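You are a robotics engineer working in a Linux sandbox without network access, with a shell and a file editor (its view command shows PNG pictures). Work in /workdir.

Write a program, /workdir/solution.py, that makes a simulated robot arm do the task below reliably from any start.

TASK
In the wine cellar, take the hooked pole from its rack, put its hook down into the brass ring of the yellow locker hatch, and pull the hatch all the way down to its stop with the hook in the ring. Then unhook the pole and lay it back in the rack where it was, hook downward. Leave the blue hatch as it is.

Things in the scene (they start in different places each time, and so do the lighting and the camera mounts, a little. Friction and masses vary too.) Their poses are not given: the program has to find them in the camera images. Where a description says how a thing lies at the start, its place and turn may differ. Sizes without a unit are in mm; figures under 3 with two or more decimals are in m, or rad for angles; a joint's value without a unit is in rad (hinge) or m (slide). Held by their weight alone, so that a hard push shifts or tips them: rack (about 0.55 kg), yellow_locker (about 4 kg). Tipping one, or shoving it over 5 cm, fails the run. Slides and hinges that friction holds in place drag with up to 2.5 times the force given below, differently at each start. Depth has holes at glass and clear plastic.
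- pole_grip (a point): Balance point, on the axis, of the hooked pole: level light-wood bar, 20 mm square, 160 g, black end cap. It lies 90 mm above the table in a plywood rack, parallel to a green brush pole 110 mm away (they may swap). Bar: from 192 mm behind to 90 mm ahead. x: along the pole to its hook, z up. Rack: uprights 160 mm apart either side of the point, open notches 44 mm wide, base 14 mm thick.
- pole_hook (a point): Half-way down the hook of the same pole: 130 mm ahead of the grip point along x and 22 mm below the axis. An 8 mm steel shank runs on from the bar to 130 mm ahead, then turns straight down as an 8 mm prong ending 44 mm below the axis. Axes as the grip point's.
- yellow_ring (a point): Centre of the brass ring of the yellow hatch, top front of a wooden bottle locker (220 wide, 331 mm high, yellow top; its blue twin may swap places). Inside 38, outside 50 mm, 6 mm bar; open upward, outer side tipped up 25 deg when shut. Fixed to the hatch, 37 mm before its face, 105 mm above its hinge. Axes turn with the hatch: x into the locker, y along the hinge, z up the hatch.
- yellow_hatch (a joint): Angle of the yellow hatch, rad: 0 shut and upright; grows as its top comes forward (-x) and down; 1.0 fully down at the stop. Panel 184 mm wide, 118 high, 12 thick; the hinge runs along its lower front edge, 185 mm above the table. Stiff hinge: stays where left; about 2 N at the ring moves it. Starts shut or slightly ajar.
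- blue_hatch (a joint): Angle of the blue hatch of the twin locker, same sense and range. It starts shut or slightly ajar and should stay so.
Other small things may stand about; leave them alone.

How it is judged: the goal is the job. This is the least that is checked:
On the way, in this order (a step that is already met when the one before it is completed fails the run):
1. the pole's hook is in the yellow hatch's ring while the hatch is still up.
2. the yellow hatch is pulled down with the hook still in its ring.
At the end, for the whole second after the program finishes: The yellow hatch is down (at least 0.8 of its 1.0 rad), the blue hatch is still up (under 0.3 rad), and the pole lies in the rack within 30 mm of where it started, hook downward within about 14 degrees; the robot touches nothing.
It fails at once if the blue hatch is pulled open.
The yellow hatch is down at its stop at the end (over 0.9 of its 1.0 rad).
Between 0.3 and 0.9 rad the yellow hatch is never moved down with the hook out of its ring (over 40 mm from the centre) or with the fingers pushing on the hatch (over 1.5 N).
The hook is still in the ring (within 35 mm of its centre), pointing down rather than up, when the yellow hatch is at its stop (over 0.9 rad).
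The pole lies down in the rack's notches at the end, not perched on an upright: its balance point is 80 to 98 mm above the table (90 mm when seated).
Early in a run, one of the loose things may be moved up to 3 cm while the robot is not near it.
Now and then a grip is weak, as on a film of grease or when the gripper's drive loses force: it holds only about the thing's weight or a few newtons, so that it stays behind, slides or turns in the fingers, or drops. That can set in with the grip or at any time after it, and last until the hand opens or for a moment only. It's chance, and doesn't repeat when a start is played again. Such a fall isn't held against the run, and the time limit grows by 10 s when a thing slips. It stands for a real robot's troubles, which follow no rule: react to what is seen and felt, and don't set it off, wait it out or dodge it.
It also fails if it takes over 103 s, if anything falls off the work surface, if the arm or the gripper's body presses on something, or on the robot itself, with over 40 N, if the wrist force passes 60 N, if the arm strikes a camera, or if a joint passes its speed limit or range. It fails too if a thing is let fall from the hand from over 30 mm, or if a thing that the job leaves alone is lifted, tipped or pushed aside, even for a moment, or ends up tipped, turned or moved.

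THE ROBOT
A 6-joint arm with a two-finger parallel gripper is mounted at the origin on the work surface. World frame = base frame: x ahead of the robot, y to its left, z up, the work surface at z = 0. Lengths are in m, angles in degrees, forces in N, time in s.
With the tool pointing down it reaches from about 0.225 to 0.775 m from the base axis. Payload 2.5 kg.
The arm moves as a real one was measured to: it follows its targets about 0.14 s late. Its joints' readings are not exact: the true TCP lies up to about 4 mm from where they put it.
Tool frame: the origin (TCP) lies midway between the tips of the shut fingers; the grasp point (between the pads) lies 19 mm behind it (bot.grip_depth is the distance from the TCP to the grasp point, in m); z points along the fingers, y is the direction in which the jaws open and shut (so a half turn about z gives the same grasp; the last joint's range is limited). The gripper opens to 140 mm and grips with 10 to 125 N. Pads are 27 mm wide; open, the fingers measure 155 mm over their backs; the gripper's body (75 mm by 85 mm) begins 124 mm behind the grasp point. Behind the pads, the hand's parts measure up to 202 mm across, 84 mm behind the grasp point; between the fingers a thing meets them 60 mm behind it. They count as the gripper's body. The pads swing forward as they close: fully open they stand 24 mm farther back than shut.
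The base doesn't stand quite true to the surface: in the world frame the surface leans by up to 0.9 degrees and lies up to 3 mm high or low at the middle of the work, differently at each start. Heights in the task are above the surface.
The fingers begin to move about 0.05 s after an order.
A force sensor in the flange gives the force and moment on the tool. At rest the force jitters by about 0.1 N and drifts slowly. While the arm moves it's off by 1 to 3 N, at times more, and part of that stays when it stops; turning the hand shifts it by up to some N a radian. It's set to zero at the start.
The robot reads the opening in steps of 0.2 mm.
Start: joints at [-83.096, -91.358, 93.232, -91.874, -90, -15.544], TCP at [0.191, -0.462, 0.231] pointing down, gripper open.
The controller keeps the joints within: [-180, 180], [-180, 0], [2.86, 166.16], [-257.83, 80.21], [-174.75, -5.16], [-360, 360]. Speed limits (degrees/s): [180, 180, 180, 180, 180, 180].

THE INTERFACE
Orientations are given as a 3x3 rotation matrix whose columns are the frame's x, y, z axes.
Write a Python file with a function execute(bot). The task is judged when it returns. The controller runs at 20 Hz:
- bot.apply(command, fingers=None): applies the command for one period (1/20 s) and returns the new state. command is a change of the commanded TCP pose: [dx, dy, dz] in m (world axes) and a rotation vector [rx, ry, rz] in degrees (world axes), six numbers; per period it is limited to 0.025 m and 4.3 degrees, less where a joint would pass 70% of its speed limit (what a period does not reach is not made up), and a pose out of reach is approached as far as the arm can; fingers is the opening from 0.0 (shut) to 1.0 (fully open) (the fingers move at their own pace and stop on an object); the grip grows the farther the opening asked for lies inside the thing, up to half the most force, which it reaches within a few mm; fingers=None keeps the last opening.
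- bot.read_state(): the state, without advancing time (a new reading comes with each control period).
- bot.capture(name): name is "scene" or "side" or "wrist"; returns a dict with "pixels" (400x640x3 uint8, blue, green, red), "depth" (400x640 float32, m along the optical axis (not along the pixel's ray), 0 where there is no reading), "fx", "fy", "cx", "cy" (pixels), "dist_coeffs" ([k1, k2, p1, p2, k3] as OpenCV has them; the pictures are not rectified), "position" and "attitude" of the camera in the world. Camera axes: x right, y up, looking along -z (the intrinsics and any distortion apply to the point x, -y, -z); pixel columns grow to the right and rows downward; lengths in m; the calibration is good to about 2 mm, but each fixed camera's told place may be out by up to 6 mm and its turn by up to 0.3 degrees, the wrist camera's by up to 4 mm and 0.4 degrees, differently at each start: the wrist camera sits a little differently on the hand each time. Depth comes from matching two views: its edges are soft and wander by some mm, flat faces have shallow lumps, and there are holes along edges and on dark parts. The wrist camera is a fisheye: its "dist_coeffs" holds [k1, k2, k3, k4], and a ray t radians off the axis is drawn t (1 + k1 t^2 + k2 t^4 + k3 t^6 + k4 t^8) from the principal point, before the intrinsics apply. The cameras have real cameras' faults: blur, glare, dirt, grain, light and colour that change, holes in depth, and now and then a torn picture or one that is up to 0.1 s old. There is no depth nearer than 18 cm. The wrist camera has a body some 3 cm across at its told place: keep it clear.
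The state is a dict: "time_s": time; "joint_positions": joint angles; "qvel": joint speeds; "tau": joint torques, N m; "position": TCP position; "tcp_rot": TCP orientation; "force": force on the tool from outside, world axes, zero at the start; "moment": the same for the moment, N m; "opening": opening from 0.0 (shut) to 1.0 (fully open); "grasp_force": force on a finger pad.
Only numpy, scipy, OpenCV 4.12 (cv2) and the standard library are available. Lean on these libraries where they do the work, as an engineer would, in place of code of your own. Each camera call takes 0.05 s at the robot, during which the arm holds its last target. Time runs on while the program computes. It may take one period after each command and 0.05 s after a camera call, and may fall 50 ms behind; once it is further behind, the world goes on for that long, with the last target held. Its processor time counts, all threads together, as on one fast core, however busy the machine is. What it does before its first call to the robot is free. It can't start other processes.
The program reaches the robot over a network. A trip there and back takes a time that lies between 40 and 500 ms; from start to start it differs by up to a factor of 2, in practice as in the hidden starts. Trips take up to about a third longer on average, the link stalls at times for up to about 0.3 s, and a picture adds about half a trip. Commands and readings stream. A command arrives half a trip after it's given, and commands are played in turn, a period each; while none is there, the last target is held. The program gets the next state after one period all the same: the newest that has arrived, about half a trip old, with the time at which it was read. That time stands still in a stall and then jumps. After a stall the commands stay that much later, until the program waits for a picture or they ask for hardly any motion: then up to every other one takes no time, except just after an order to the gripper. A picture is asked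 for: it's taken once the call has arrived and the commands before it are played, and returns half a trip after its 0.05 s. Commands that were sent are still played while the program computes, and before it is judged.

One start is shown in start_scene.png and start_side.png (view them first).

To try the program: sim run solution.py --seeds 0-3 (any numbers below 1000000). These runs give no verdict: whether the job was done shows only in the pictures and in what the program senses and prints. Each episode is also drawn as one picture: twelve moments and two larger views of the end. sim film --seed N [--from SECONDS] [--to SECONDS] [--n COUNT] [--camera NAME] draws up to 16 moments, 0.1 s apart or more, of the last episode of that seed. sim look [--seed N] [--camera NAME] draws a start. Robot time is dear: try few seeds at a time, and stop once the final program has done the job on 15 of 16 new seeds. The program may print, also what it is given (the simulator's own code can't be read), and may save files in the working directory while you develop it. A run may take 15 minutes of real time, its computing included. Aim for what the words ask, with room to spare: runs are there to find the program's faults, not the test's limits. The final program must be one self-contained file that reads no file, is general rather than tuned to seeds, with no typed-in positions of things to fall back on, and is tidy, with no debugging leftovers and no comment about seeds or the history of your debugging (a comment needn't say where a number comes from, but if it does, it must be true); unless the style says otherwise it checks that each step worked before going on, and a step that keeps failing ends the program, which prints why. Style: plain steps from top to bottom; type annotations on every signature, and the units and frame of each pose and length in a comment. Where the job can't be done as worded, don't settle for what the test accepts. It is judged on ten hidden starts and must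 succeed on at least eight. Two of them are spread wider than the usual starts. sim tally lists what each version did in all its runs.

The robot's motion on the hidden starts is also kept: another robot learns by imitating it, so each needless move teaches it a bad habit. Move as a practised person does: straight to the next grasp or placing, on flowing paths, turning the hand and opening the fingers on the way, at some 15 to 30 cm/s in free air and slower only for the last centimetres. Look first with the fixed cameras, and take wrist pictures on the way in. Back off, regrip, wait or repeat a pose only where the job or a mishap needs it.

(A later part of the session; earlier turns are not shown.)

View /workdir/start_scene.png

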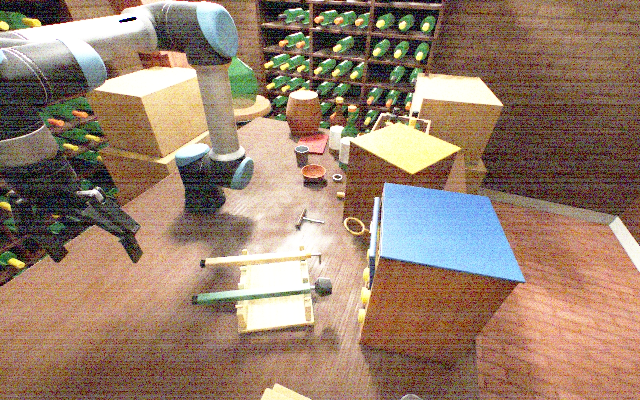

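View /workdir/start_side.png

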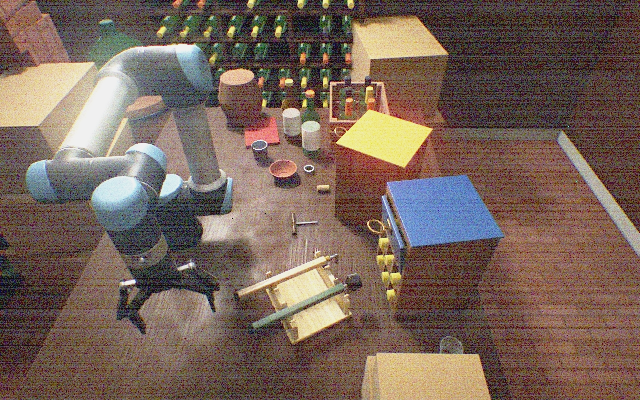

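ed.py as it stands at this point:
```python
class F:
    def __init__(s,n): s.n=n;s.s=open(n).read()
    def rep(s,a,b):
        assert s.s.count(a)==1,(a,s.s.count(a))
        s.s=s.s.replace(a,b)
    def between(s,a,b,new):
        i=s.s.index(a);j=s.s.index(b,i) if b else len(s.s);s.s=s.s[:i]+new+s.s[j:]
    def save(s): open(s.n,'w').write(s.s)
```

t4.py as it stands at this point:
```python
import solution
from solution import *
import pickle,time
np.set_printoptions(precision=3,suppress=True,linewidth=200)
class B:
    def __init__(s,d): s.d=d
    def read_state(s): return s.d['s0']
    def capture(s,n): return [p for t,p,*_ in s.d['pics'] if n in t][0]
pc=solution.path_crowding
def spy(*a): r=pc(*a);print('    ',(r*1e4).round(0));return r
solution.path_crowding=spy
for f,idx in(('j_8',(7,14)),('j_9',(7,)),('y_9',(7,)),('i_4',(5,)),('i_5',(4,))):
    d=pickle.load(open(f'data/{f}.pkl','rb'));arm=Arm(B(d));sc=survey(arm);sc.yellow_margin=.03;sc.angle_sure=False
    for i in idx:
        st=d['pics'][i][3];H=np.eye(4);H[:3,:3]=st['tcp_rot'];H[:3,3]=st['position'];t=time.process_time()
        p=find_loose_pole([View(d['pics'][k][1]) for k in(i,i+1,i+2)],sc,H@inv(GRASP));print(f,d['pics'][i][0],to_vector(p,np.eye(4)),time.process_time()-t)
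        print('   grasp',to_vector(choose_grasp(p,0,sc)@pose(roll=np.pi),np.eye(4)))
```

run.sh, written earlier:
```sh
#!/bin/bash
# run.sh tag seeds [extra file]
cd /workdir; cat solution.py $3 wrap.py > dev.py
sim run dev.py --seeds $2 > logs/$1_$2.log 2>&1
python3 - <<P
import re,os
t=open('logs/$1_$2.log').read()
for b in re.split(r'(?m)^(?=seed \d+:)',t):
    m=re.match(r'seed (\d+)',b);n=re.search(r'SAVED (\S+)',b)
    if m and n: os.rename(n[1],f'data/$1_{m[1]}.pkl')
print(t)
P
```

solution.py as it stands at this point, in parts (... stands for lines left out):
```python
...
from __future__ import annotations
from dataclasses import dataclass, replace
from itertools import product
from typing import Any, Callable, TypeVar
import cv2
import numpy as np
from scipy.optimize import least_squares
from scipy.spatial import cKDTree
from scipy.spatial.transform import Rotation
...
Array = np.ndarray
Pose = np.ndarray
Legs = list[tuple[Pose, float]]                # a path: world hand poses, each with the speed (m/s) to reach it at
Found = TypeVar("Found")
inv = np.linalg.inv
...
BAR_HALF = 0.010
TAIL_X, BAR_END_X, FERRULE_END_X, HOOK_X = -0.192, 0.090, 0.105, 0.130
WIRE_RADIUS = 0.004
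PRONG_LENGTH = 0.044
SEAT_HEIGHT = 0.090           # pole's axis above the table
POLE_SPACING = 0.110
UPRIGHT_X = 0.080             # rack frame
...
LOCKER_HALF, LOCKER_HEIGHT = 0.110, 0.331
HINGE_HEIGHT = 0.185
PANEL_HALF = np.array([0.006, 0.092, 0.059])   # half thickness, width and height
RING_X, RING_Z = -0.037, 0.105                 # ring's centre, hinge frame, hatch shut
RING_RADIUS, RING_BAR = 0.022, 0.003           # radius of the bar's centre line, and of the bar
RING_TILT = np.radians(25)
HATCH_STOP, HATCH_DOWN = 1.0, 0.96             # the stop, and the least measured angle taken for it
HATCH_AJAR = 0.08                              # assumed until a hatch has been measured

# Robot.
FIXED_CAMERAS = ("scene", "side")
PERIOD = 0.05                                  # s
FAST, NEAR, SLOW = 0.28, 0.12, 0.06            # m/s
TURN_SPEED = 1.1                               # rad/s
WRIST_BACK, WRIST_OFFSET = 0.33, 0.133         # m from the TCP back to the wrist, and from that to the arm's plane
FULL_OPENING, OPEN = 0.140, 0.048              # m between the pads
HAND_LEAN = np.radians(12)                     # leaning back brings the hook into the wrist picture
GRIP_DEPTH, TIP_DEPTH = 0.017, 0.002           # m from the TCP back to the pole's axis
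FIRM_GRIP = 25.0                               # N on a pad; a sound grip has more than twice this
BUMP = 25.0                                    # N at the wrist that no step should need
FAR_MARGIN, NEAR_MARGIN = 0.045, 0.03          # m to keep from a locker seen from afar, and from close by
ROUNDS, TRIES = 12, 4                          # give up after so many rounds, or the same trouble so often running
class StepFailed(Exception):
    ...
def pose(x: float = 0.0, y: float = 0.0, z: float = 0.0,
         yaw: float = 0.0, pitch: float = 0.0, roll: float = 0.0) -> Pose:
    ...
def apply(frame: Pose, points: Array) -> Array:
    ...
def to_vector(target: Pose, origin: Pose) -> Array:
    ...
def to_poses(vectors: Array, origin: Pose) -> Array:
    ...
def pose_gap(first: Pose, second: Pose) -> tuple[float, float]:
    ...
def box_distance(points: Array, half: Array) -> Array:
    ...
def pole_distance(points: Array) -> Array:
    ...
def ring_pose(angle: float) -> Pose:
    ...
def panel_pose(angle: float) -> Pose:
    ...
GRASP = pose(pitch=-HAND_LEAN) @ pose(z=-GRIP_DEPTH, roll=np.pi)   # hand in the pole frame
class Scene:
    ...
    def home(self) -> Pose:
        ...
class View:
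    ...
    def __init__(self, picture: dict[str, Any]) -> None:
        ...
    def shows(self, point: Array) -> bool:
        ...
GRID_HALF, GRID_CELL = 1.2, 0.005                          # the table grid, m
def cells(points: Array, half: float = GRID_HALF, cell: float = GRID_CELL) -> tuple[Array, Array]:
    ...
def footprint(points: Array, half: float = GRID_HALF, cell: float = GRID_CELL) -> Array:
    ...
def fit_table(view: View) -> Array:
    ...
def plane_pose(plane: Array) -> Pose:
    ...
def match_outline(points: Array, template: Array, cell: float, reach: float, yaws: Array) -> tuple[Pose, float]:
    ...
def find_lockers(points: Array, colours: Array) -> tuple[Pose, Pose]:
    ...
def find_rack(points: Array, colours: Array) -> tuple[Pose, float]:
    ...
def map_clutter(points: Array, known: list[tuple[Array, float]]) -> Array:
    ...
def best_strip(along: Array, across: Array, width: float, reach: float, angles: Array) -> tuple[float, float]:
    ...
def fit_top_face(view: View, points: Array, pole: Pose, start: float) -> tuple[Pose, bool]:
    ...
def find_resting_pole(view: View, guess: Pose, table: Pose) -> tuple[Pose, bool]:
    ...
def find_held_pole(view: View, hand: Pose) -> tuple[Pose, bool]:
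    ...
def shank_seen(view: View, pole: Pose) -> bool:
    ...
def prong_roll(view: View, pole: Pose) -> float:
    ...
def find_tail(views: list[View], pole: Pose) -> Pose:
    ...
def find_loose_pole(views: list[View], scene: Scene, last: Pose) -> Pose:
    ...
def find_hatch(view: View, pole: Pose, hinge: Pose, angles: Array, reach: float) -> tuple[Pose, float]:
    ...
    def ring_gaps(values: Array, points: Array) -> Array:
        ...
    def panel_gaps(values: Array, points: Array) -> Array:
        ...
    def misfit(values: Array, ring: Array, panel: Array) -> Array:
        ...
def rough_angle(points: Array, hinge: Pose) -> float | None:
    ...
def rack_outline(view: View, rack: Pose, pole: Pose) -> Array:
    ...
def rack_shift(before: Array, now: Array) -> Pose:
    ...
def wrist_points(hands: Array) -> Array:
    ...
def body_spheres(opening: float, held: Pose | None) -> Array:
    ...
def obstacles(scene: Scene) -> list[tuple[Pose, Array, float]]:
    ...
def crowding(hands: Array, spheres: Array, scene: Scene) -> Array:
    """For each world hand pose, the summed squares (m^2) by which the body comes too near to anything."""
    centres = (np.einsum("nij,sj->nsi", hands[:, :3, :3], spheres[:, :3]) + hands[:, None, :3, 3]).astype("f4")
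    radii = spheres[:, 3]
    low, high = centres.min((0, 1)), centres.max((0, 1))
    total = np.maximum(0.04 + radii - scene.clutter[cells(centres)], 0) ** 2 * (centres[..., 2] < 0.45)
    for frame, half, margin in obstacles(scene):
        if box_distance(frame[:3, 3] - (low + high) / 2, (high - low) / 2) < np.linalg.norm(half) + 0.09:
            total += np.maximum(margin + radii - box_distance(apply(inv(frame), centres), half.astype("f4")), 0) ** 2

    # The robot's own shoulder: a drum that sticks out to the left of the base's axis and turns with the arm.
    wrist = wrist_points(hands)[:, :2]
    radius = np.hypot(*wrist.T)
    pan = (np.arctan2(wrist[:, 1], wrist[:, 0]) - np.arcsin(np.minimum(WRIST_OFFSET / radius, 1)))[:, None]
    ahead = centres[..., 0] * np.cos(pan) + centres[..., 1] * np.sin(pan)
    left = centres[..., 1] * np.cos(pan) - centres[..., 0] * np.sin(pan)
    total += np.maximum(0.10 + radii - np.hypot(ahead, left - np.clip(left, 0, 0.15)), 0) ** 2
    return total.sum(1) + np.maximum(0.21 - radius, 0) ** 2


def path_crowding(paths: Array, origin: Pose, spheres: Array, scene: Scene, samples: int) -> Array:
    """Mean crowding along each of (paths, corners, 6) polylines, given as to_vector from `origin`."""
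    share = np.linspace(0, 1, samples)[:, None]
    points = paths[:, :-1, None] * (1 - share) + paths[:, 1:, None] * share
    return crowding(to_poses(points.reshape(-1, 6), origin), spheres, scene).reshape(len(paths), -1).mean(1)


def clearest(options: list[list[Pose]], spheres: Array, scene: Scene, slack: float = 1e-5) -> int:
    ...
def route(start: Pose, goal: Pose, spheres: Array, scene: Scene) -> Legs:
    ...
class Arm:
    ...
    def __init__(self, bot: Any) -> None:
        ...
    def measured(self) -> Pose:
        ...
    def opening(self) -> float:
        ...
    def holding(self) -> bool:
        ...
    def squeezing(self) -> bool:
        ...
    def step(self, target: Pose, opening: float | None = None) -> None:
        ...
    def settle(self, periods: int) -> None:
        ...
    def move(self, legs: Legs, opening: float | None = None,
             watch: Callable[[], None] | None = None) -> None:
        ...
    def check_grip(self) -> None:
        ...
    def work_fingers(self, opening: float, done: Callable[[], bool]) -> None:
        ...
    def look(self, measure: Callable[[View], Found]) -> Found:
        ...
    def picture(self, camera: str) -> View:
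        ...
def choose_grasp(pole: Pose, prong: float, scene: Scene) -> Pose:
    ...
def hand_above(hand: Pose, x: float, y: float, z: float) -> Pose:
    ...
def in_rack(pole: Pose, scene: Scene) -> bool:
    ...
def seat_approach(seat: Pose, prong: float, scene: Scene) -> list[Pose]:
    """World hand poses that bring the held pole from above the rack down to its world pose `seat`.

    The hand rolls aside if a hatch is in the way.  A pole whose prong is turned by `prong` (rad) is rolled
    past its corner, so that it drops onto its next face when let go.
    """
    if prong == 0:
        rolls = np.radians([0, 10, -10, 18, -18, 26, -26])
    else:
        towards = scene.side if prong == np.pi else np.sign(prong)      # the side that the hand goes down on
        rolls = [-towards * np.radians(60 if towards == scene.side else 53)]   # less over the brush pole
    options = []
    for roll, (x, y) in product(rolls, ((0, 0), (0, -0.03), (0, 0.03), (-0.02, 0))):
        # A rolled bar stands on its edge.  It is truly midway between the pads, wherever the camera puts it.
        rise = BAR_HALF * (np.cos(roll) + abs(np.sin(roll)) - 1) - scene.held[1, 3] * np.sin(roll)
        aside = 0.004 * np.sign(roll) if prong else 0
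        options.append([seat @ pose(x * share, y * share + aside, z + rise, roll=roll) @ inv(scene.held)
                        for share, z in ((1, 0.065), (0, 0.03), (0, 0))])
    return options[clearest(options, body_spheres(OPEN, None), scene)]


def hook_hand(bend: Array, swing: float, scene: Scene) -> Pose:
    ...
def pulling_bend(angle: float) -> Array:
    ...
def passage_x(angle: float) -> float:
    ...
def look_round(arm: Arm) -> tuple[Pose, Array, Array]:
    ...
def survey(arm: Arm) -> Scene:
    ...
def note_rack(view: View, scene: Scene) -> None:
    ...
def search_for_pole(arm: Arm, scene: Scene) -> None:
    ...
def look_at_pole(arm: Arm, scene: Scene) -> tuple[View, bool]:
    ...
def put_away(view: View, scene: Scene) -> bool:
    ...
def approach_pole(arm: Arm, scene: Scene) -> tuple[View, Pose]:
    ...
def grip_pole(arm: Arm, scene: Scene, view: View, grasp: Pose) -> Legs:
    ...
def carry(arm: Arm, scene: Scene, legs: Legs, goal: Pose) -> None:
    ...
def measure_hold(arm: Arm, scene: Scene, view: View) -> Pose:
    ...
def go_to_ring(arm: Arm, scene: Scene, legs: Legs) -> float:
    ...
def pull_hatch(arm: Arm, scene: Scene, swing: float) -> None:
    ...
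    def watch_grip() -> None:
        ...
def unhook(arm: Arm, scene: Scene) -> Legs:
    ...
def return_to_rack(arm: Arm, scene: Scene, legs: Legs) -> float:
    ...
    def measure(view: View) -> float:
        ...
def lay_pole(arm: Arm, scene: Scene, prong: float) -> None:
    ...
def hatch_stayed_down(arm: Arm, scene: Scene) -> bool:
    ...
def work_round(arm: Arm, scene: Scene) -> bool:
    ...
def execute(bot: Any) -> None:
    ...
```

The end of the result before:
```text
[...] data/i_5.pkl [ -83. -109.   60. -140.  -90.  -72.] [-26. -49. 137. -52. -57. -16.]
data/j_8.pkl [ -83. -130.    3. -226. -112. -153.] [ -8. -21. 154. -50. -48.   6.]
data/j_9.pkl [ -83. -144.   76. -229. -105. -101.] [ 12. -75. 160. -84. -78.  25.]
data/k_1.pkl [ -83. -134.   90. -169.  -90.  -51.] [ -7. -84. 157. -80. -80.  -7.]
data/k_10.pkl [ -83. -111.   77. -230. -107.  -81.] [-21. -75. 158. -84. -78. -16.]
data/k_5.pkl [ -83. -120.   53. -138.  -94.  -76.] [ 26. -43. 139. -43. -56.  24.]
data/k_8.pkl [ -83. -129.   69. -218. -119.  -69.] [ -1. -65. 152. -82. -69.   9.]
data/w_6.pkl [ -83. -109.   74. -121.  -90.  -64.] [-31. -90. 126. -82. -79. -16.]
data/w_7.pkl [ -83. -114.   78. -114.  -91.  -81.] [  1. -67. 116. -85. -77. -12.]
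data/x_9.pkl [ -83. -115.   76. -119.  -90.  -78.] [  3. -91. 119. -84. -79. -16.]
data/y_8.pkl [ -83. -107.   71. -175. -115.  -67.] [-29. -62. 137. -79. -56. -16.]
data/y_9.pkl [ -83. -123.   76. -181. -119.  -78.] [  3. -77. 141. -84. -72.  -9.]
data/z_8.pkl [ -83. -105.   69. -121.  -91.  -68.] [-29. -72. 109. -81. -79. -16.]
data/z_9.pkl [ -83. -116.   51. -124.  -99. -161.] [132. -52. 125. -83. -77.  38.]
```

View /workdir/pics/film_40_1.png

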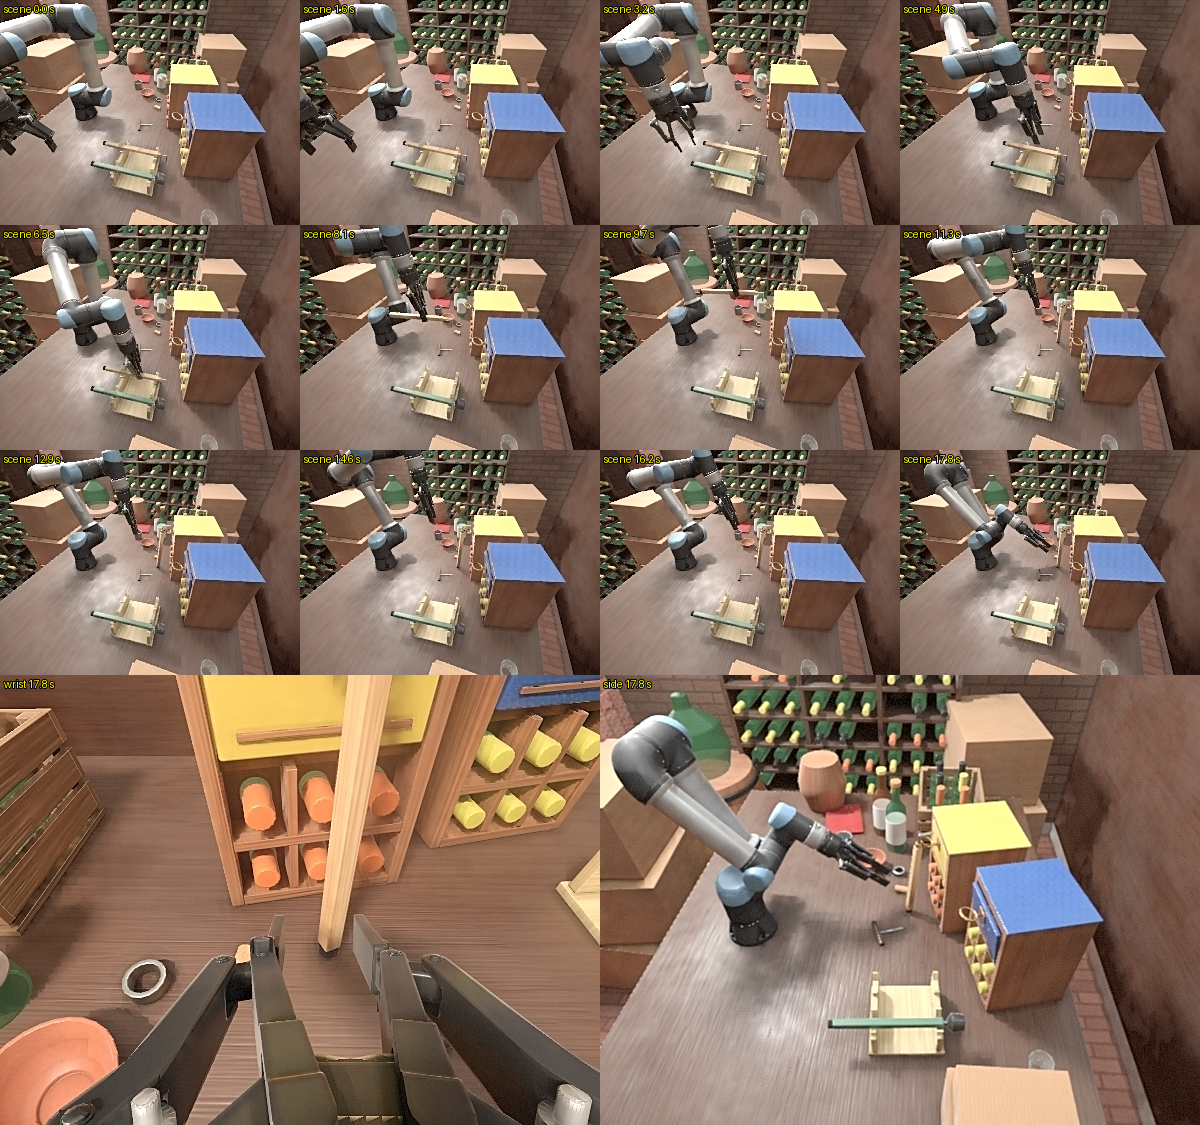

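```bash
cd /workdir; python3 - <<'E'
from ed import F
f=F('solution.py')
f.rep("WRIST_BACK, WRIST_OFFSET = 0.33, 0.133         # m from the TCP back to the wrist, and from that to the arm's plane\n","WRIST_BACK, WRIST_OFFSET = 0.344, 0.133        # m from the TCP back to the wrist, and from that to the arm's plane\nWRIST_LINK, SHOULDER_HEIGHT = 0.1, 0.163       # m from the wrist to the forearm's end; m above the base\n")
f.between("    wrist = wrist_points(hands)[:, :2]","\n\ndef path_crowding",'''    wrist = wrist_points(hands)
    radius = np.hypot(wrist[:, 0], wrist[:, 1])
    pan = np.arctan2(wrist[:, 1], wrist[:, 0]) - np.arcsin(np.minimum(WRIST_OFFSET / radius, 1))
    outward = np.c_[np.cos(pan), np.sin(pan)]
    ahead = np.einsum("nsi,ni->ns", centres[..., :2], outward)
    left = np.einsum("nsi,ni->ns", centres[..., :2], outward[:, ::-1] * [-1, 1])
    total += np.maximum(0.10 + radii - np.hypot(ahead, left - np.clip(left, 0, 0.15)), 0) ** 2

    # The arm must not fold onto itself: the forearm's end keeps away from the shoulder.
    tilt = np.arctan2((hands[:, :2, 2] * outward).sum(1), -hands[:, 2, 2])
    span = np.hypot((wrist[:, :2] * outward).sum(1) - WRIST_LINK * np.cos(tilt),
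                    wrist[:, 2] - SHOULDER_HEIGHT - WRIST_LINK * np.sin(tilt))
    return total.sum(1) + 3 * np.maximum(0.19 - radius, 0) ** 2 + 10 * np.maximum(0.21 - span, 0) ** 2
''')
f.rep("        rolls = [-towards * np.radians(60 if towards == scene.side else 53)]   # less over the brush pole","        rolls = -towards * np.radians([60, 53] if towards == scene.side else [53])   # less over the brush pole")
f.save()
E
python3 t4.py | grep -A2 -v '^ '; cat solution.py
```

```bash
cd /workdir; echo '[[3,15,9999,20.05,1],[3,35,9999,19.96,0]]' > cases.json; rm -f logs/lock*; time ./run.sh l 1,11 inj.py
```

```text
j_8 7wrist12.0 [ 0.624 -0.078  0.149  0.017 -1.324  0.022] 0.2734501210000002
     [ 17.  30.  51.   3.  14.  31.  30.  45.  71.  55.  72.  96.  83.   0.   0. 173.  10.  10.]
   grasp [-0.03   0.    -0.016 -0.     0.329  0.   ]
j_8 14wrist29.1 [ 0.441 -0.434  0.095 -0.     0.004  0.04 ] 0.2346707560000003
   grasp [ 0.004  0.    -0.017 -0.    -0.209 -0.   ]
j_9 7wrist12.1 [ 0.713  0.145  0.016 -0.    -0.002 -0.281] 0.22491359700000002
     [585. 585. 585. 532. 532. 532. 414. 414. 414. 233. 233. 233. 181. 181. 181. 106. 106. 106.]
   grasp [-0.155  0.    -0.002 -0.    -0.209 -0.   ]
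y_9 7wrist12.4 [ 0.582  0.22   0.148  0.184 -1.392  0.219] 0.17153525999999975
     [ 16.  27.  43.   3.  14.  29.  25.  36.  54.  41.  51.  67.  53.   0.   0. 100.   9.   9.]
   grasp [-0.032  0.    -0.016 -0.     0.412  0.   ]
i_4 5wrist11.6 [ 0.605 -0.058  0.014  0.003  0.008 -0.815] 0.22545075599999986
     [121. 121. 121.  89.  89.  89. 145. 145. 145. 188. 188. 188.   1.   1.   1.   1.   1.   1.]
   grasp [-0.12   0.    -0.002 -0.    -0.209 -0.   ]
i_5 4wrist9.2 [ 0.438 -0.139  0.012  0.    -0.013  0.013] 0.22069529899999996
     [1. 1. 1. 1. 1. 1. 1. 1. 1. 1. 1. 1. 1. 1. 1. 1. 1. 1.]
   grasp [ 0.     0.    -0.002 -0.    -0.209 -0.   ]
"""Pull the yellow hatch down with the hooked pole, then lay the pole back in its rack.

Lengths are in m, angles in rad, forces in N and times in s.  A Pose is a 4x4 matrix.  The frames:
  world  the robot's base frame
  table  on the work surface under the base, z along the surface's normal
  pole   at the pole's balance point, x towards the hook, z out of the bar's upper face
         (the prong is along -z, unless a fall has rolled the pole over)
  rack   on the work surface under the rack's middle, x along the poles
  hinge  at the middle of a hatch's hinge, x into the locker, z up
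  hand   the robot's tool frame; the wrist camera is on its +x side
"""
from __future__ import annotations

from dataclasses import dataclass, replace
from itertools import product
from typing import Any, Callable, TypeVar

import cv2
import numpy as np
from scipy.optimize import least_squares
from scipy.spatial import cKDTree
from scipy.spatial.transform import Rotation

cv2.setNumThreads(1)

Array = np.ndarray
Pose = np.ndarray
Legs = list[tuple[Pose, float]]                # a path: world hand poses, each with the speed (m/s) to reach it at
Found = TypeVar("Found")
inv = np.linalg.inv

# Pole and rack, m.  Places along the pole are x in the pole frame.
BAR_HALF = 0.010
TAIL_X, BAR_END_X, FERRULE_END_X, HOOK_X = -0.192, 0.090, 0.105, 0.130
WIRE_RADIUS = 0.004
PRONG_LENGTH = 0.044
SEAT_HEIGHT = 0.090           # pole's axis above the table
POLE_SPACING = 0.110
UPRIGHT_X = 0.080             # rack frame

# Locker, m and rad.
LOCKER_HALF, LOCKER_HEIGHT = 0.110, 0.331
HINGE_HEIGHT = 0.185
PANEL_HALF = np.array([0.006, 0.092, 0.059])   # half thickness, width and height
RING_X, RING_Z = -0.037, 0.105                 # ring's centre, hinge frame, hatch shut
RING_RADIUS, RING_BAR = 0.022, 0.003           # radius of the bar's centre line, and of the bar
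RING_TILT = np.radians(25)
HATCH_STOP, HATCH_DOWN = 1.0, 0.96             # the stop, and the least measured angle taken for it
HATCH_AJAR = 0.08                              # assumed until a hatch has been measured

# Robot.
FIXED_CAMERAS = ("scene", "side")
PERIOD = 0.05                                  # s
FAST, NEAR, SLOW = 0.28, 0.12, 0.06            # m/s
TURN_SPEED = 1.1                               # rad/s
WRIST_BACK, WRIST_OFFSET = 0.344, 0.133        # m from the TCP back to the wrist, and from that to the arm's plane
WRIST_LINK, SHOULDER_HEIGHT = 0.1, 0.163       # m from the wrist to the forearm's end; m above the base
FULL_OPENING, OPEN = 0.140, 0.048              # m between the pads
HAND_LEAN = np.radians(12)                     # leaning back brings the hook into the wrist picture
GRIP_DEPTH, TIP_DEPTH = 0.017, 0.002           # m from the TCP back to the pole's axis
FIRM_GRIP = 25.0                               # N on a pad; a sound grip has more than twice this
BUMP = 25.0                                    # N at the wrist that no step should need
FAR_MARGIN, NEAR_MARGIN = 0.045, 0.03          # m to keep from a locker seen from afar, and from close by
ROUNDS, TRIES = 12, 4                          # give up after so many rounds, or the same trouble so often running


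class StepFailed(Exception):
    """A step did not work; the message says why."""


# ---------------------------------------------------------------- geometry

def pose(x: float = 0.0, y: float = 0.0, z: float = 0.0,
         yaw: float = 0.0, pitch: float = 0.0, roll: float = 0.0) -> Pose:
    """A shift (m) and turn (rad) in the parent frame; positive pitch tips +x down."""
    result = np.eye(4)
    result[:3, :3] = Rotation.from_euler("ZYX", [yaw, pitch, roll]).as_matrix()
    result[:3, 3] = x, y, z
    return result


def apply(frame: Pose, points: Array) -> Array:
    """Points (..., 3; m) given in `frame`, expressed in its parent frame."""
    if points.size == 0:
        return points
    return cv2.transform(np.ascontiguousarray(points).reshape(-1, 1, 3), frame[:3]).reshape(points.shape)


def to_vector(target: Pose, origin: Pose) -> Array:
    """World position (m) of `target`, and its world rotation vector (rad) from `origin`."""
    return np.r_[target[:3, 3], Rotation.from_matrix(target[:3, :3] @ origin[:3, :3].T).as_rotvec()]


def to_poses(vectors: Array, origin: Pose) -> Array:
    """The inverse of to_vector, for (n, 6) vectors."""
    result = np.tile(np.eye(4), (len(vectors), 1, 1))
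    result[:, :3, :3] = Rotation.from_rotvec(vectors[:, 3:]).as_matrix() @ origin[:3, :3]
    result[:, :3, 3] = vectors[:, :3]
    return result


def pose_gap(first: Pose, second: Pose) -> tuple[float, float]:
    """The distance (m) and the angle (rad) between two poses."""
    vector = to_vector(first, second)
    return float(np.linalg.norm(vector[:3] - second[:3, 3])), float(np.linalg.norm(vector[3:]))


def box_distance(points: Array, half: Array) -> Array:
    """Signed distance (m) of points, given in a box's frame, from that box."""
    over = np.abs(points) - half
    x, y, z = over[..., 0], over[..., 1], over[..., 2]
    outside = np.sqrt(np.maximum(x, 0) ** 2 + np.maximum(y, 0) ** 2 + np.maximum(z, 0) ** 2)
    return outside + np.minimum(np.maximum(np.maximum(x, y), z), 0)


def pole_distance(points: Array) -> Array:
    """Distance (m) of pole-frame points from the pole."""
    bar = box_distance(points - [(TAIL_X + FERRULE_END_X) / 2, 0, 0],
                       np.array([(FERRULE_END_X - TAIL_X) / 2, BAR_HALF, BAR_HALF]))
    shank = box_distance(points - [HOOK_X - 0.015, 0, 0], np.array([0.015, 0, 0]))
    prong = box_distance(points - [HOOK_X, 0, -PRONG_LENGTH / 2], np.array([0, 0, PRONG_LENGTH / 2]))
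    return np.minimum(bar, np.minimum(shank, prong) - WIRE_RADIUS)


def ring_pose(angle: float) -> Pose:
    """The ring in the hinge frame at a hatch angle; z is the ring's axis."""
    return pose(pitch=-angle) @ pose(RING_X, 0, RING_Z, pitch=RING_TILT)


def panel_pose(angle: float) -> Pose:
    """The middle of the hatch's panel in the hinge frame at a hatch angle."""
    return pose(pitch=-angle) @ pose(PANEL_HALF[0], 0, PANEL_HALF[2])


GRASP = pose(pitch=-HAND_LEAN) @ pose(z=-GRIP_DEPTH, roll=np.pi)   # hand in the pole frame


@dataclass
class Scene:
    """What is known of the things; poses are in the world frame unless noted."""
    table: Pose
    rack: Pose
    side: float                    # +1 if the hooked pole's notches are on the rack's +y side, else -1
    yellow: Pose                   # the hinge frames
    blue: Pose
    clutter: Array                 # distance (m) from other tall things, on the table grid
    background: Array              # table-frame points (m) of what stood on the table at the start
    pole: Pose                     # where the pole was last seen lying
    pole_sure: bool = True         # whether it can be expected to lie there still
    angle: float = HATCH_AJAR      # of the yellow hatch, rad
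    angle_sure: bool = True        # False while the hatch may be anywhere between `angle` and its stop
    yellow_margin: float = FAR_MARGIN   # m to keep from the yellow locker
    outline: Array | None = None   # the rack as the wrist camera first saw it, see rack_outline
    held: Pose | None = None       # the pole in the hand frame, while it is held
    firm: bool = False             # whether it was taken from the rack hook down, and has not slipped since
    unseen: bool = False           # whether it is held so steeply, or so far back, that the wrist camera misses it
    hooked: bool = False           # whether its prong may be in the ring

    @property
    def home(self) -> Pose:
        """The pole, seated in its notches."""
        return self.rack @ pose(0, self.side * POLE_SPACING / 2, SEAT_HEIGHT)


# ---------------------------------------------------------------- pictures

class View:
    """One picture as world points (m) with their colours."""

    def __init__(self, picture: dict[str, Any]) -> None:
        self.matrix = np.array([[picture["fx"], 0, picture["cx"]], [0, picture["fy"], picture["cy"]], [0, 0, 1]])
        self.distortion = np.asarray(picture["dist_coeffs"], float)
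        self.lens = cv2.fisheye if len(self.distortion) == 4 else cv2
        self.pose = np.eye(4)                              # camera in the world, OpenCV's axes
        self.pose[:3, :3] = np.asarray(picture["attitude"]) * [1, -1, -1]
        self.pose[:3, 3] = picture["position"]
        depth = picture["depth"]
        self.size = np.array(depth.shape[::-1])
        # The lens model is solved at every eighth pixel and interpolated.
        coarse = np.dstack(np.meshgrid(*(np.arange(0.0, n + 1, 8) for n in self.size)))
        rays = self.lens.undistortPoints(coarse.reshape(-1, 1, 2), self.matrix, self.distortion)
        columns, rows = np.meshgrid(*(np.arange(n, dtype="f4") / 8 for n in self.size))
        rays = cv2.remap(rays.reshape(coarse.shape).astype("f4"), columns, rows, cv2.INTER_LINEAR)
        valid = depth > 0
        self.points = apply(self.pose, np.dstack([rays * depth[..., None], depth])[valid])
        self.colours = picture["pixels"][valid].astype("f4")

    def shows(self, point: Array) -> bool:
        """Whether a world point (m) lies within the picture and the range of its depth."""
        local = apply(inv(self.pose), point.reshape(1, 1, 3))
        pixel = self.lens.projectPoints(local, np.zeros(3), np.zeros(3), self.matrix, self.distortion)[0].ravel()
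        return bool(local[0, 0, 2] > 0.183 and (pixel > 0).all() and (pixel < self.size).all())


GRID_HALF, GRID_CELL = 1.2, 0.005                          # the table grid, m


def cells(points: Array, half: float = GRID_HALF, cell: float = GRID_CELL) -> tuple[Array, Array]:
    """Indices of points (m) in a square x-y grid about their frame's origin."""
    index = np.clip(np.floor((points[..., :2] + half) / cell).astype(int), 0, round(2 * half / cell) - 1)
    return index[..., 0], index[..., 1]


def footprint(points: Array, half: float = GRID_HALF, cell: float = GRID_CELL) -> Array:
    """The grid's cells that hold a point."""
    grid = np.zeros((round(2 * half / cell),) * 2, "u1")
    grid[cells(points[(np.abs(points[:, :2]) < half).all(1)], half, cell)] = 1
    return grid


def fit_table(view: View) -> Array:
    """The surface in a view as (a, b, c) of z = a x + b y + c, world frame."""
    points = view.points[::7]
    points = points[(np.hypot(points[:, 0], points[:, 1]) < 0.9) & (points[:, 0] > 0.1)]
    terms = np.c_[points[:, :2], np.ones(len(points))]
    plane = np.zeros(3)
    for band in (0.025, 0.010, 0.005, 0.004):
        near = np.abs(points[:, 2] - (terms * plane).sum(1)) < band
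        if near.sum() < 500:
            raise StepFailed("the work surface is not seen")
        plane = np.linalg.lstsq(terms[near], points[near, 2], rcond=None)[0]
    return plane


def plane_pose(plane: Array) -> Pose:
    """The table frame, in the world, of a plane from fit_table."""
    return pose(z=plane[2], pitch=-plane[0], roll=plane[1])


def match_outline(points: Array, template: Array, cell: float, reach: float, yaws: Array) -> tuple[Pose, float]:
    """Where a top-down template, centred on its origin, best covers points: (pose in their frame, score)."""
    half = cell * np.ceil(max(template.shape) / 2 + reach / cell)
    spare = (round(2 * half / cell) - np.array(template.shape)) // 2 - round(reach / cell)
    best, best_score = np.eye(4), -np.inf
    for yaw in yaws:
        grid = footprint(apply(pose(yaw=-yaw), points), half, cell).astype("f4")
        grid = grid[spare[0]:len(grid) - spare[0], spare[1]:len(grid) - spare[1]]
        _, score, _, corner = cv2.minMaxLoc(cv2.matchTemplate(grid, template, cv2.TM_CCORR))
        if score > best_score:
            x, y = (spare + corner[::-1] + np.array(template.shape) / 2) * cell - half
            best, best_score = pose(yaw=yaw) @ pose(x, y), score
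    return best, best_score


def find_lockers(points: Array, colours: Array) -> tuple[Pose, Pose]:
    """The yellow and the blue hinge frame from the lockers' square tops; all in the table frame."""
    level = (np.abs(points[:, 2] - LOCKER_HEIGHT) < 0.007) & (np.hypot(points[:, 0], points[:, 1]) < 1.15)
    points, colours = points[level], colours[level]
    cell, half = 0.008, np.array([LOCKER_HALF, LOCKER_HALF, 1.0])
    steps = cell * np.abs(np.arange(-18, 19))
    template = np.clip((LOCKER_HALF + 0.008 - np.maximum.outer(steps, steps)) / cell, -0.4, 1).astype("f4")
    squares, left = [], points[::2]
    for _ in range(2):
        dense = cv2.boxFilter(footprint(left).astype("f4"), -1, (41, 41))
        row, column = np.unravel_index(dense.argmax(), dense.shape)
        start = pose(row * GRID_CELL - GRID_HALF, column * GRID_CELL - GRID_HALF)
        found, score = match_outline(apply(inv(start), left), template, cell, 0.16, np.radians(np.arange(0, 90, 4)))
        if score < 0.5 * (template > 0).sum():
            raise StepFailed("the two locker tops are not both seen")
        squares.append(start @ found)
        left = left[box_distance(apply(inv(squares[-1]), left), half) > 0.006]

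    gaps = np.array([box_distance(apply(inv(square), points), half) for square in squares])
    tops = []
    for own in (gaps == gaps.min(0)) & (gaps < 0.014):
        (x, y), _, degrees = cv2.minAreaRect(points[own, :2].astype("f4"))
        facing = 0.7 * np.arctan2(y, x)                    # the front is the side towards the robot
        yaw = facing + (np.radians(degrees) - facing + np.pi / 4) % (np.pi / 2) - np.pi / 4
        blue, green, red = colours[own].mean(0)
        tops.append((blue - (red + green) / 2, pose(x, y, HINGE_HEIGHT, yaw) @ pose(-LOCKER_HALF)))
    tops.sort(key=lambda top: top[0])
    return tops[0][1], tops[1][1]


def find_rack(points: Array, colours: Array) -> tuple[Pose, float]:
< truncated lines 293-825 >
...= np.interp(angle, [0.5, 1.0], [0, 0.007]), np.interp(angle, [0.1, 0.55], [0.004, 0])
    return apply(ring_pose(angle), np.array([-RING_RADIUS, 0, 0])) + [touch + play_x, 0, touch + play_z]


def passage_x(angle: float) -> float:
    """Where the prong passes freely through the ring and past the panel's edge (m, hinge frame)."""
    return float(ring_pose(angle)[0, 3] - np.interp(angle, [0.3, 1.0], [0.001, 0.0045]))


# ---------------------------------------------------------------- the steps

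def look_round(arm: Arm) -> tuple[Pose, Array, Array]:
    """From both fixed cameras: the table frame (world), and table-frame points (m) and colours of things."""
    views = [arm.picture(camera) for camera in FIXED_CAMERAS]
    planes = [fit_table(view) for view in views]
    points = np.vstack([apply(inv(plane_pose(plane)), view.points) for plane, view in zip(planes, views)])
    standing = (points[:, 2] > 0.008) & (points[:, 2] < 0.45)
    return plane_pose(np.mean(planes, axis=0)), points[standing], np.vstack([view.colours for view in views])[standing]


def survey(arm: Arm) -> Scene:
    """Find the surface, the lockers and the rack with the fixed cameras."""
    table, points, colours = look_round(arm)
    yellow, blue = find_lockers(points, colours)
    rack, side = find_rack(points, colours)
    known = [(np.zeros(2), 0.26), (arm.target[:3, 3], 0.16), (rack[:3, 3], 0.2)]
    known += [((hinge @ pose(0.09))[:3, 3], 0.2) for hinge in (yellow, blue)]
    background = points[box_distance(apply(inv(rack), points), np.array([0.23, 0.13, 0.13])) > 0]
    pole = table @ rack @ pose(0, side * POLE_SPACING / 2, SEAT_HEIGHT)
    return Scene(table, table @ rack, side, table @ yellow, table @ blue, map_clutter(points, known), background, pole)


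def note_rack(view: View, scene: Scene) -> None:
    """Take the rack's place, and the height of all else, from the first close view of the seated pole."""
    local = inv(scene.table) @ scene.pole
    lift = pose(z=local[2, 3] - SEAT_HEIGHT)
    scene.pole = scene.table @ pose(*local[:3, 3], np.arctan2(local[1, 0], local[0, 0]))
    scene.table, scene.yellow, scene.blue = lift @ scene.table, lift @ scene.yellow, lift @ scene.blue
    scene.rack = scene.pole @ pose(0, -scene.side * POLE_SPACING / 2, -SEAT_HEIGHT)
    scene.outline = rack_outline(view, scene.rack, scene.pole)


def search_for_pole(arm: Arm, scene: Scene) -> None:
    """Draw the empty hand back and find where the pole has come to lie."""
    if scene.held is not None:
        scene.pole = arm.measured @ scene.held
    if scene.held is not None or arm.target[2, 3] < 0.25:
        arm.move([(hand_above(arm.target, -0.01, 0, 0.08), FAST)], OPEN)
    scene.held, scene.hooked = None, False
    if scene.outline is None:                              # not touched yet, so it is the rack that has moved
        fresh = survey(arm)
        scene.rack, scene.side, scene.pole = fresh.rack, fresh.side, fresh.pole
    else:
        views = [arm.picture(camera) for camera in ("wrist", *FIXED_CAMERAS)]
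        scene.pole = find_loose_pole(views, scene, scene.pole)
    scene.pole_sure = True


def look_at_pole(arm: Arm, scene: Scene) -> tuple[View, bool]:
    """Measure the lying pole with the wrist camera; returns the view and whether the hook's end is in it."""
    scene.pole_sure = False
    view, scene.pole, whole = arm.look(lambda view: (view, *find_resting_pole(view, scene.pole, scene.table)))
    scene.pole_sure = True
    return view, whole


def put_away(view: View, scene: Scene) -> bool:
    """Whether the pole just measured in `view` lies in its notches where it started, hook downward."""
    in_place = abs((inv(scene.home) @ scene.pole)[0, 3]) < 0.015
    return in_place and in_rack(scene.pole, scene) and prong_roll(view, scene.pole) == 0


def approach_pole(arm: Arm, scene: Scene) -> tuple[View, Pose]:
    """Go over the pole and measure it; returns the wrist view and the grasp (hand in the pole frame)."""
    spheres = body_spheres(OPEN, None)
    grasp = choose_grasp(scene.pole, 0, scene)
    hand, by_tail = scene.pole @ grasp, grasp[0, 3] < -0.1
    options = [[hand_above(hand, x, y, 0.11), hand_above(hand, 0, 0, 0.03)]
               for x, y in ((0, 0), (0, -0.03), (0, 0.03), (-0.02, -0.05), (-0.02, 0.05))]
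    arm.move(route(arm.target, options[clearest(options, spheres, scene)][0], spheres, scene), OPEN)

    if by_tail:                                            # the hook is out of sight: only the bar's line is measured
        rough, scene.pole = scene.pole, scene.pole @ pose(grasp[0, 3])
        view, _ = look_at_pole(arm, scene)
        scene.pole = scene.pole @ pose((inv(scene.pole) @ rough)[0, 3])
        return view, grasp
    view, whole = look_at_pole(arm, scene)
    if not whole:
        scene.pole = scene.pole @ pose(0.03)
        raise StepFailed("the pole's hook is not in view")
    if scene.outline is None:
        note_rack(view, scene)
    elif not shank_seen(view, scene.pole):
        scene.pole = scene.pole @ pose(TAIL_X + FERRULE_END_X, yaw=np.pi)
        raise StepFailed("the pole's hook is not at the end where it was looked for")
    return view, choose_grasp(scene.pole, prong_roll(view, scene.pole), scene)


def grip_pole(arm: Arm, scene: Scene, view: View, grasp: Pose) -> Legs:
    """Grip the pole measured in `view` with `grasp` (hand in the pole frame); returns the legs that lift it."""
    seated = in_rack(scene.pole, scene)
    hand = scene.pole @ grasp
    arm.move([(hand_above(hand, 0, 0, 0.03), FAST), (hand, NEAR)])
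    arm.settle(1)
    arm.work_fingers(0, lambda: arm.squeezing or not arm.holding)
    if arm.holding and not arm.squeezing:
        print("the grip is weak; gripping again")
        arm.work_fingers(OPEN, lambda: arm.opening > 0.028)
        arm.work_fingers(0, lambda: arm.squeezing or not arm.holding)
    if not (arm.holding and arm.squeezing):
        arm.work_fingers(OPEN, lambda: arm.opening > 0.028)
        arm.move([(hand_above(hand, 0, 0, 0.04), NEAR)])
        raise StepFailed("the fingers got no hold of the pole")
    scene.held, scene.pole_sure = inv(grasp), False
    scene.firm = seated and prong_roll(view, scene.pole) == 0
    scene.unseen = grasp[0, 3] < -0.1 or (GRASP @ scene.held)[2, 0] > 0.45

    lift = pose(z=0.03) if seated else pose(0.008, 0, 0.06)    # pole frame; the latter frees a hook in a ring
    return [(scene.pole @ lift @ grasp, NEAR)]


def carry(arm: Arm, scene: Scene, legs: Legs, goal: Pose) -> None:
    """Carry the pole through `legs`, and on by a clear way to the world hand pose `goal`."""
    start = legs[-1][0] if legs else arm.target
    arm.move(legs + route(start, goal, body_spheres(2 * BAR_HALF, scene.held), scene), watch=arm.check_grip)


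def measure_hold(arm: Arm, scene: Scene, view: View) -> Pose:
    """Update how the pole sits in the hand, noting any slip; returns its world pose in the wrist view."""
    arm.check_grip()
    hand = view.pose @ arm.mount
    if scene.unseen:
        return hand @ scene.held
    pole, whole = find_held_pole(view, hand)
    if not whole:
        pole = find_tail([arm.picture(camera) for camera in FIXED_CAMERAS], pole)
    slide, turn = pose_gap(inv(hand) @ pole, scene.held)
    if scene.firm and (slide > 0.009 or turn > 0.07 or not arm.squeezing):
        print(f"the grip is weak: the pole has moved in it by {slide * 1000:.0f} mm, {np.degrees(turn):.0f} degrees")
        scene.firm = False
    scene.held = inv(hand) @ pole
    return pole


def go_to_ring(arm: Arm, scene: Scene, legs: Legs) -> float:
    """Carry the hook to above and beside the ring and measure both; returns the pole's yaw (rad) for the pull."""
    swings = np.radians([0, 6, -6, 12, -12, 18, -18, 24, -24, 30, -30])   # to keep the tail off the robot's base
    options = [[hook_hand(pulling_bend(angle), swing, scene) for angle in (0.5, HATCH_STOP)] for swing in swings]
    behind_hook = body_spheres(2 * BAR_HALF, scene.held)[:-5]
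    swing = swings[clearest(options, behind_hook, replace(scene, angle=0.0, angle_sure=True))]
    carry(arm, scene, legs, hook_hand(ring_pose(HATCH_AJAR)[:3, 3] + [0, -0.065, 0.1], swing, scene))

    if scene.angle_sure:
        angles, reach = scene.angle + np.array([-0.05, 0.05]), 0.045
    else:
        angles, reach = np.arange(0, 1.05, 0.05), 0.015
    try:
        scene.yellow, scene.angle = arm.look(
            lambda view: find_hatch(view, measure_hold(arm, scene, view), scene.yellow, angles, reach))
    except StepFailed:
        arm.check_grip()
        _, points, colours = look_round(arm)               # the locker may have been moved
        scene.yellow, scene.blue = (scene.table @ hinge for hinge in find_lockers(points, colours))
        scene.angle, scene.angle_sure = HATCH_AJAR, not scene.angle_sure
        raise
    scene.angle_sure, scene.yellow_margin = True, NEAR_MARGIN
    return swing


def pull_hatch(arm: Arm, scene: Scene, swing: float) -> None:
    """Lower the hook into the ring, follow the ring's arc down to the stop, and see that it got there."""
    def watch_grip() -> None:
        if not arm.squeezing:
            scene.firm = False
            raise StepFailed("the grip has given way during the pull")

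    entry = np.array([passage_x(scene.angle), 0, pulling_bend(scene.angle)[2]])   # hinge frame, as are all bends
    bends = [(entry + [0, 0, 0.06], FAST), (entry + [0, 0, 0.003], NEAR)]
    bends += [(pulling_bend(angle), 0.09) for angle in np.arange(scene.angle, 0.93, 0.05)]
    for press in (0.003, 0.007):                           # m past the stop; the pole gives in the pads
        bends += [(pulling_bend(HATCH_STOP) - [0, 0, press], 0.03)]
        scene.hooked, scene.angle_sure = True, False
        arm.move([(hook_hand(bend, swing, scene), speed) for bend, speed in bends], watch=watch_grip)
        _, scene.angle = arm.look(lambda view: find_hatch(
            view, measure_hold(arm, scene, view), scene.yellow, np.arange(0, 1.05, 0.04), 0))
        scene.angle_sure, bends = True, []
        if not (scene.firm and 0.88 < scene.angle < HATCH_DOWN):
            break
    print(f"the yellow hatch is at {scene.angle:.2f} rad")


def unhook(arm: Arm, scene: Scene) -> Legs:
    """The legs that draw the prong out of the ring; a pole that has slipped is drawn out now and measured anew."""
    pole = arm.target @ scene.held
    bend = (inv(scene.yellow) @ pole @ pose(HOOK_X))[:3, 3]   # hinge frame
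    angle = min(np.linspace(0, HATCH_STOP, 51), key=lambda angle: np.linalg.norm(pulling_bend(angle) - bend))
    ease = np.clip(passage_x(angle) - bend[0], -0.003, 0.01)
    shifts = ((ease, 0.008, SLOW), (ease, 0.035, NEAR), (ease - 0.003, 0.056, NEAR), (-0.02, 0.08, FAST))
    legs = [(pole @ pose(x, 0, z) @ inv(scene.held), speed) for x, z, speed in shifts]   # shifts: pole frame
    scene.hooked = False
    if scene.firm:
        return legs
    arm.move(legs, watch=arm.check_grip)
    arm.look(lambda view: measure_hold(arm, scene, view))
    return []


def return_to_rack(arm: Arm, scene: Scene, legs: Legs) -> float:
    """Carry the pole to above its notches and measure it and the rack; returns its prong's roll (rad)."""
    def measure(view: View) -> float:
        pole = measure_hold(arm, scene, view)
        scene.rack = scene.rack @ rack_shift(scene.outline, rack_outline(view, scene.rack, pole))
        return prong_roll(view, pole)

    carry(arm, scene, legs, seat_approach(scene.home, 0, scene)[0])
    return 0.0 if scene.unseen else arm.look(measure)


def lay_pole(arm: Arm, scene: Scene, prong: float) -> None:
    """Set the pole, whose prong is turned by `prong` (rad), into its notches; let go and back off."""
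    # The arm is too stiff to press the pole home, so it is let go a little (m) above its seat.
    gap = 0.002 if scene.firm else 0.008 if scene.unseen else 0.004
    above, near, seat = seat_approach(scene.home @ pose(0.002, 0, gap), prong, scene)
    turning = [(above, FAST)] if pose_gap(above, arm.target)[1] > 0.1 else []
    arm.move(turning + [(near, NEAR), (seat, SLOW)], watch=arm.check_grip)
    arm.settle(2)
    arm.work_fingers(0.036 if prong else OPEN, lambda: arm.opening > 0.028)
    scene.held, scene.pole, scene.pole_sure = None, scene.home, True
    arm.move([(seat @ pose(z=-0.03), NEAR), (above @ pose(z=-0.01), FAST)])


def hatch_stayed_down(arm: Arm, scene: Scene) -> bool:
    """Check with the fixed cameras that unhooking has not lifted the hatch again."""
    _, points, colours = look_round(arm)
    try:
        angle = rough_angle(points, find_lockers(points, colours)[0])
    except StepFailed:
        angle = None
    if angle is None:
        print("the arm hides the hatch; going by the wrist camera's last sight of it")
    elif angle < 0.82:
        scene.angle, scene.angle_sure = angle, False
    return scene.angle >= HATCH_DOWN


def work_round(arm: Arm, scene: Scene) -> bool:
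    """Do what is left of the job, up to laying the pole back; returns whether all is then done."""
    # 1. Take the pole; or, after a mishap, see how it sits in the hand and get it out of the ring.
    if arm.holding:
        arm.look(lambda view: measure_hold(arm, scene, view))
        legs = unhook(arm, scene) if scene.hooked else []
    else:
        if not scene.pole_sure:
            search_for_pole(arm, scene)
        view, grasp = approach_pole(arm, scene)
        if scene.angle >= HATCH_DOWN and put_away(view, scene) and hatch_stayed_down(arm, scene):
            return True
        legs = grip_pole(arm, scene, view, grasp)

    # 2. Pull the hatch down.  A pole that has slipped or fallen goes back to the rack first, for a new grip.
    if scene.firm and scene.angle < HATCH_DOWN:
        swing, legs = go_to_ring(arm, scene, legs), []
        if scene.firm and scene.angle < HATCH_DOWN:
            pull_hatch(arm, scene, swing)
            legs = unhook(arm, scene)

    # 3. Lay the pole back.
    prong = return_to_rack(arm, scene, legs)
    lay_pole(arm, scene, prong)
    if prong or scene.unseen or scene.angle < HATCH_DOWN:
        return False

    # 4. Check the outcome.
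    view, whole = look_at_pole(arm, scene)
    return whole and put_away(view, scene) and hatch_stayed_down(arm, scene)


def execute(bot: Any) -> None:
    """Do the job in one round, or in more after a mishap."""
    arm, scene = Arm(bot), None
    troubles = []
    for _ in range(ROUNDS):
        try:
            scene = scene or survey(arm)
            if work_round(arm, scene):
                print("done: the yellow hatch is down and the pole is back in its rack")
                return
            troubles.append("the job is not complete with the pole laid down")
        except StepFailed as trouble:
            troubles.append(str(trouble))
        print(f"{arm.state['time_s']:.1f} s: {troubles[-1]}")
        if troubles[-TRIES:] == [troubles[-1]] * TRIES:
            break
    print(f"giving up: {troubles[-1]}")
```

```text
seed 1: ran (49.19 s, 1.87 s of it while the program computed)
  peaks (forces smoothed over 0.04 s; joint_speed as a share of its limit): {'wrist_N': 7.5, 'joint_speed': 0.34}
  printed:
    CASE [3, 35, 9999, 19.96, 0]
      look_at_pole True [-3.1, 7.4, 3.3, 0.0, -0.1, 2.0] prong 0.0
      measure_hold 9.2 [-1.0, 3.7, -0.9, -0.0, -0.1, -0.1] 63
      find_hatch [16.0, -5.3, -0.4, -0.0, 0.0, 0.1] 0.005
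      go_to_ring swing 0.0 [582.5, 123.6, 187.2, 0.1, 0.7, 12.2]
    INJECT 11.1667 [0.40461615 0.08095606 0.29350686]
    11.7 s: the grip has given way during the pull
      measure_hold 12.6 [2.7, 4.1, -1.5, 0.0, -11.1, -0.1] 2
    15.4 s: the pole has slipped out of the fingers
      find_loose_pole [390.4, 74.0, 158.4, 4.5, -48.1, 10.1]
      look_at_pole True [-88.0, 320.8, 58.2, 20.8, -47.4, 17.1] prong 0.0
      measure_hold 27.1 [-0.4, 3.8, -1.2, 0.1, -15.8, -1.0] 60
      rack_shift [0.2, 1.0, 0.0, 0.0, 0.0, -1.0]
    29.9 s: the job is not complete with the pole laid down
      look_at_pole True [2.0, 1.5, -0.0, -0.0, -0.1, -1.5] prong 0.0
      measure_hold 35.9 [1.5, 3.9, -1.0, -0.0, 0.0, 0.5] 61
      find_hatch [1.2, 0.6, 0.5, 0.0, -0.0, 1.0] 0.685
      go_to_ring swing 0.0 [583.6, 124.4, 187.7, 0.2, 0.7, 13.2]
      measure_hold 39.3 [1.7, 3.8, -0.9, -0.0, -0.5, 0.5] 61
      find_hatch [1.5, 2.1, -0.0, 0.0, 0.0, -0.0] 1.001
    the yellow hatch is at 1.00 rad
      measure_hold 42.7 [2.0, 3.7, -1.1, -0.0, 0.1, 0.6] 61
      rack_shift [0.0, 2.0, 0.0, 0.0, 0.0, -1.0]
      look_at_pole True [-0.5, -0.6, -0.2, 0.0, -0.1, 1.4] prong 0.0
      rough_angle 1.0
    done: the yellow hatch is down and the pole is back in its rack
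    SAVED data/r1799225709428340423.pkl real 217 pics 20
seed 11: stopped at 31.00 s: the arm or the gripper's body pressed on something with over 40 N (gripper body/arm wrist3 on yellow_hatch_c10) (31.0 s, 1.18 s of it while the program computed)
  peaks (forces smoothed over 0.04 s; joint_speed as a share of its limit): {'wrist_N': 33.22, 'joint_speed': 0.57}
  printed:
    CASE [3, 15, 9999, 20.05, 1]
      look_at_pole True [-1.5, 2.8, -0.5, 0.0, -0.1, -0.3] prong 0.0
      measure_hold 7.7 [2.5, -0.8, -1.1, 0.0, -0.2, 0.3] 62
      find_hatch [-8.8, 26.6, -1.2, -0.0, 0.0, 1.4] 0.089
      go_to_ring swing 0.0 [530.8, -162.9, 183.5, -0.3, -0.3, 8.2]
    INJECT 8.7917 [ 0.37119793 -0.24381845  0.36197878]
    9.5 s: the grip has given way during the pull
    10.7 s: the pole has slipped out of the fingers
      find_loose_pole [477.1, -181.7, 13.3, -0.4, -0.7, -63.8]
      look_at_pole False [-70.9, 155.2, -79.2, -0.1, 0.1, -30.3] prong 0.0
    23.7 s: the job is not complete with the pole laid down
      look_at_pole True [-1.5, -3.2, -0.3, 0.0, -0.1, 0.6] prong 1.6
      measure_hold 29.0 [2.5, -0.5, -15.6, -0.0, -0.2, -0.1] 61
      rack_shift [0.0, 0.0, 0.0, 0.0, 0.0, -1.0]
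    SAVED data/r1799225683613633102.pkl real 191 pics 13
seed 1 drawn, picture: /workdir/pics/film_44_1.png
seed 11 drawn, picture: /workdir/pics/film_44_11.png
2 run


real	5m36.170s
user	0m0.083s
sys	0m0.040s
```

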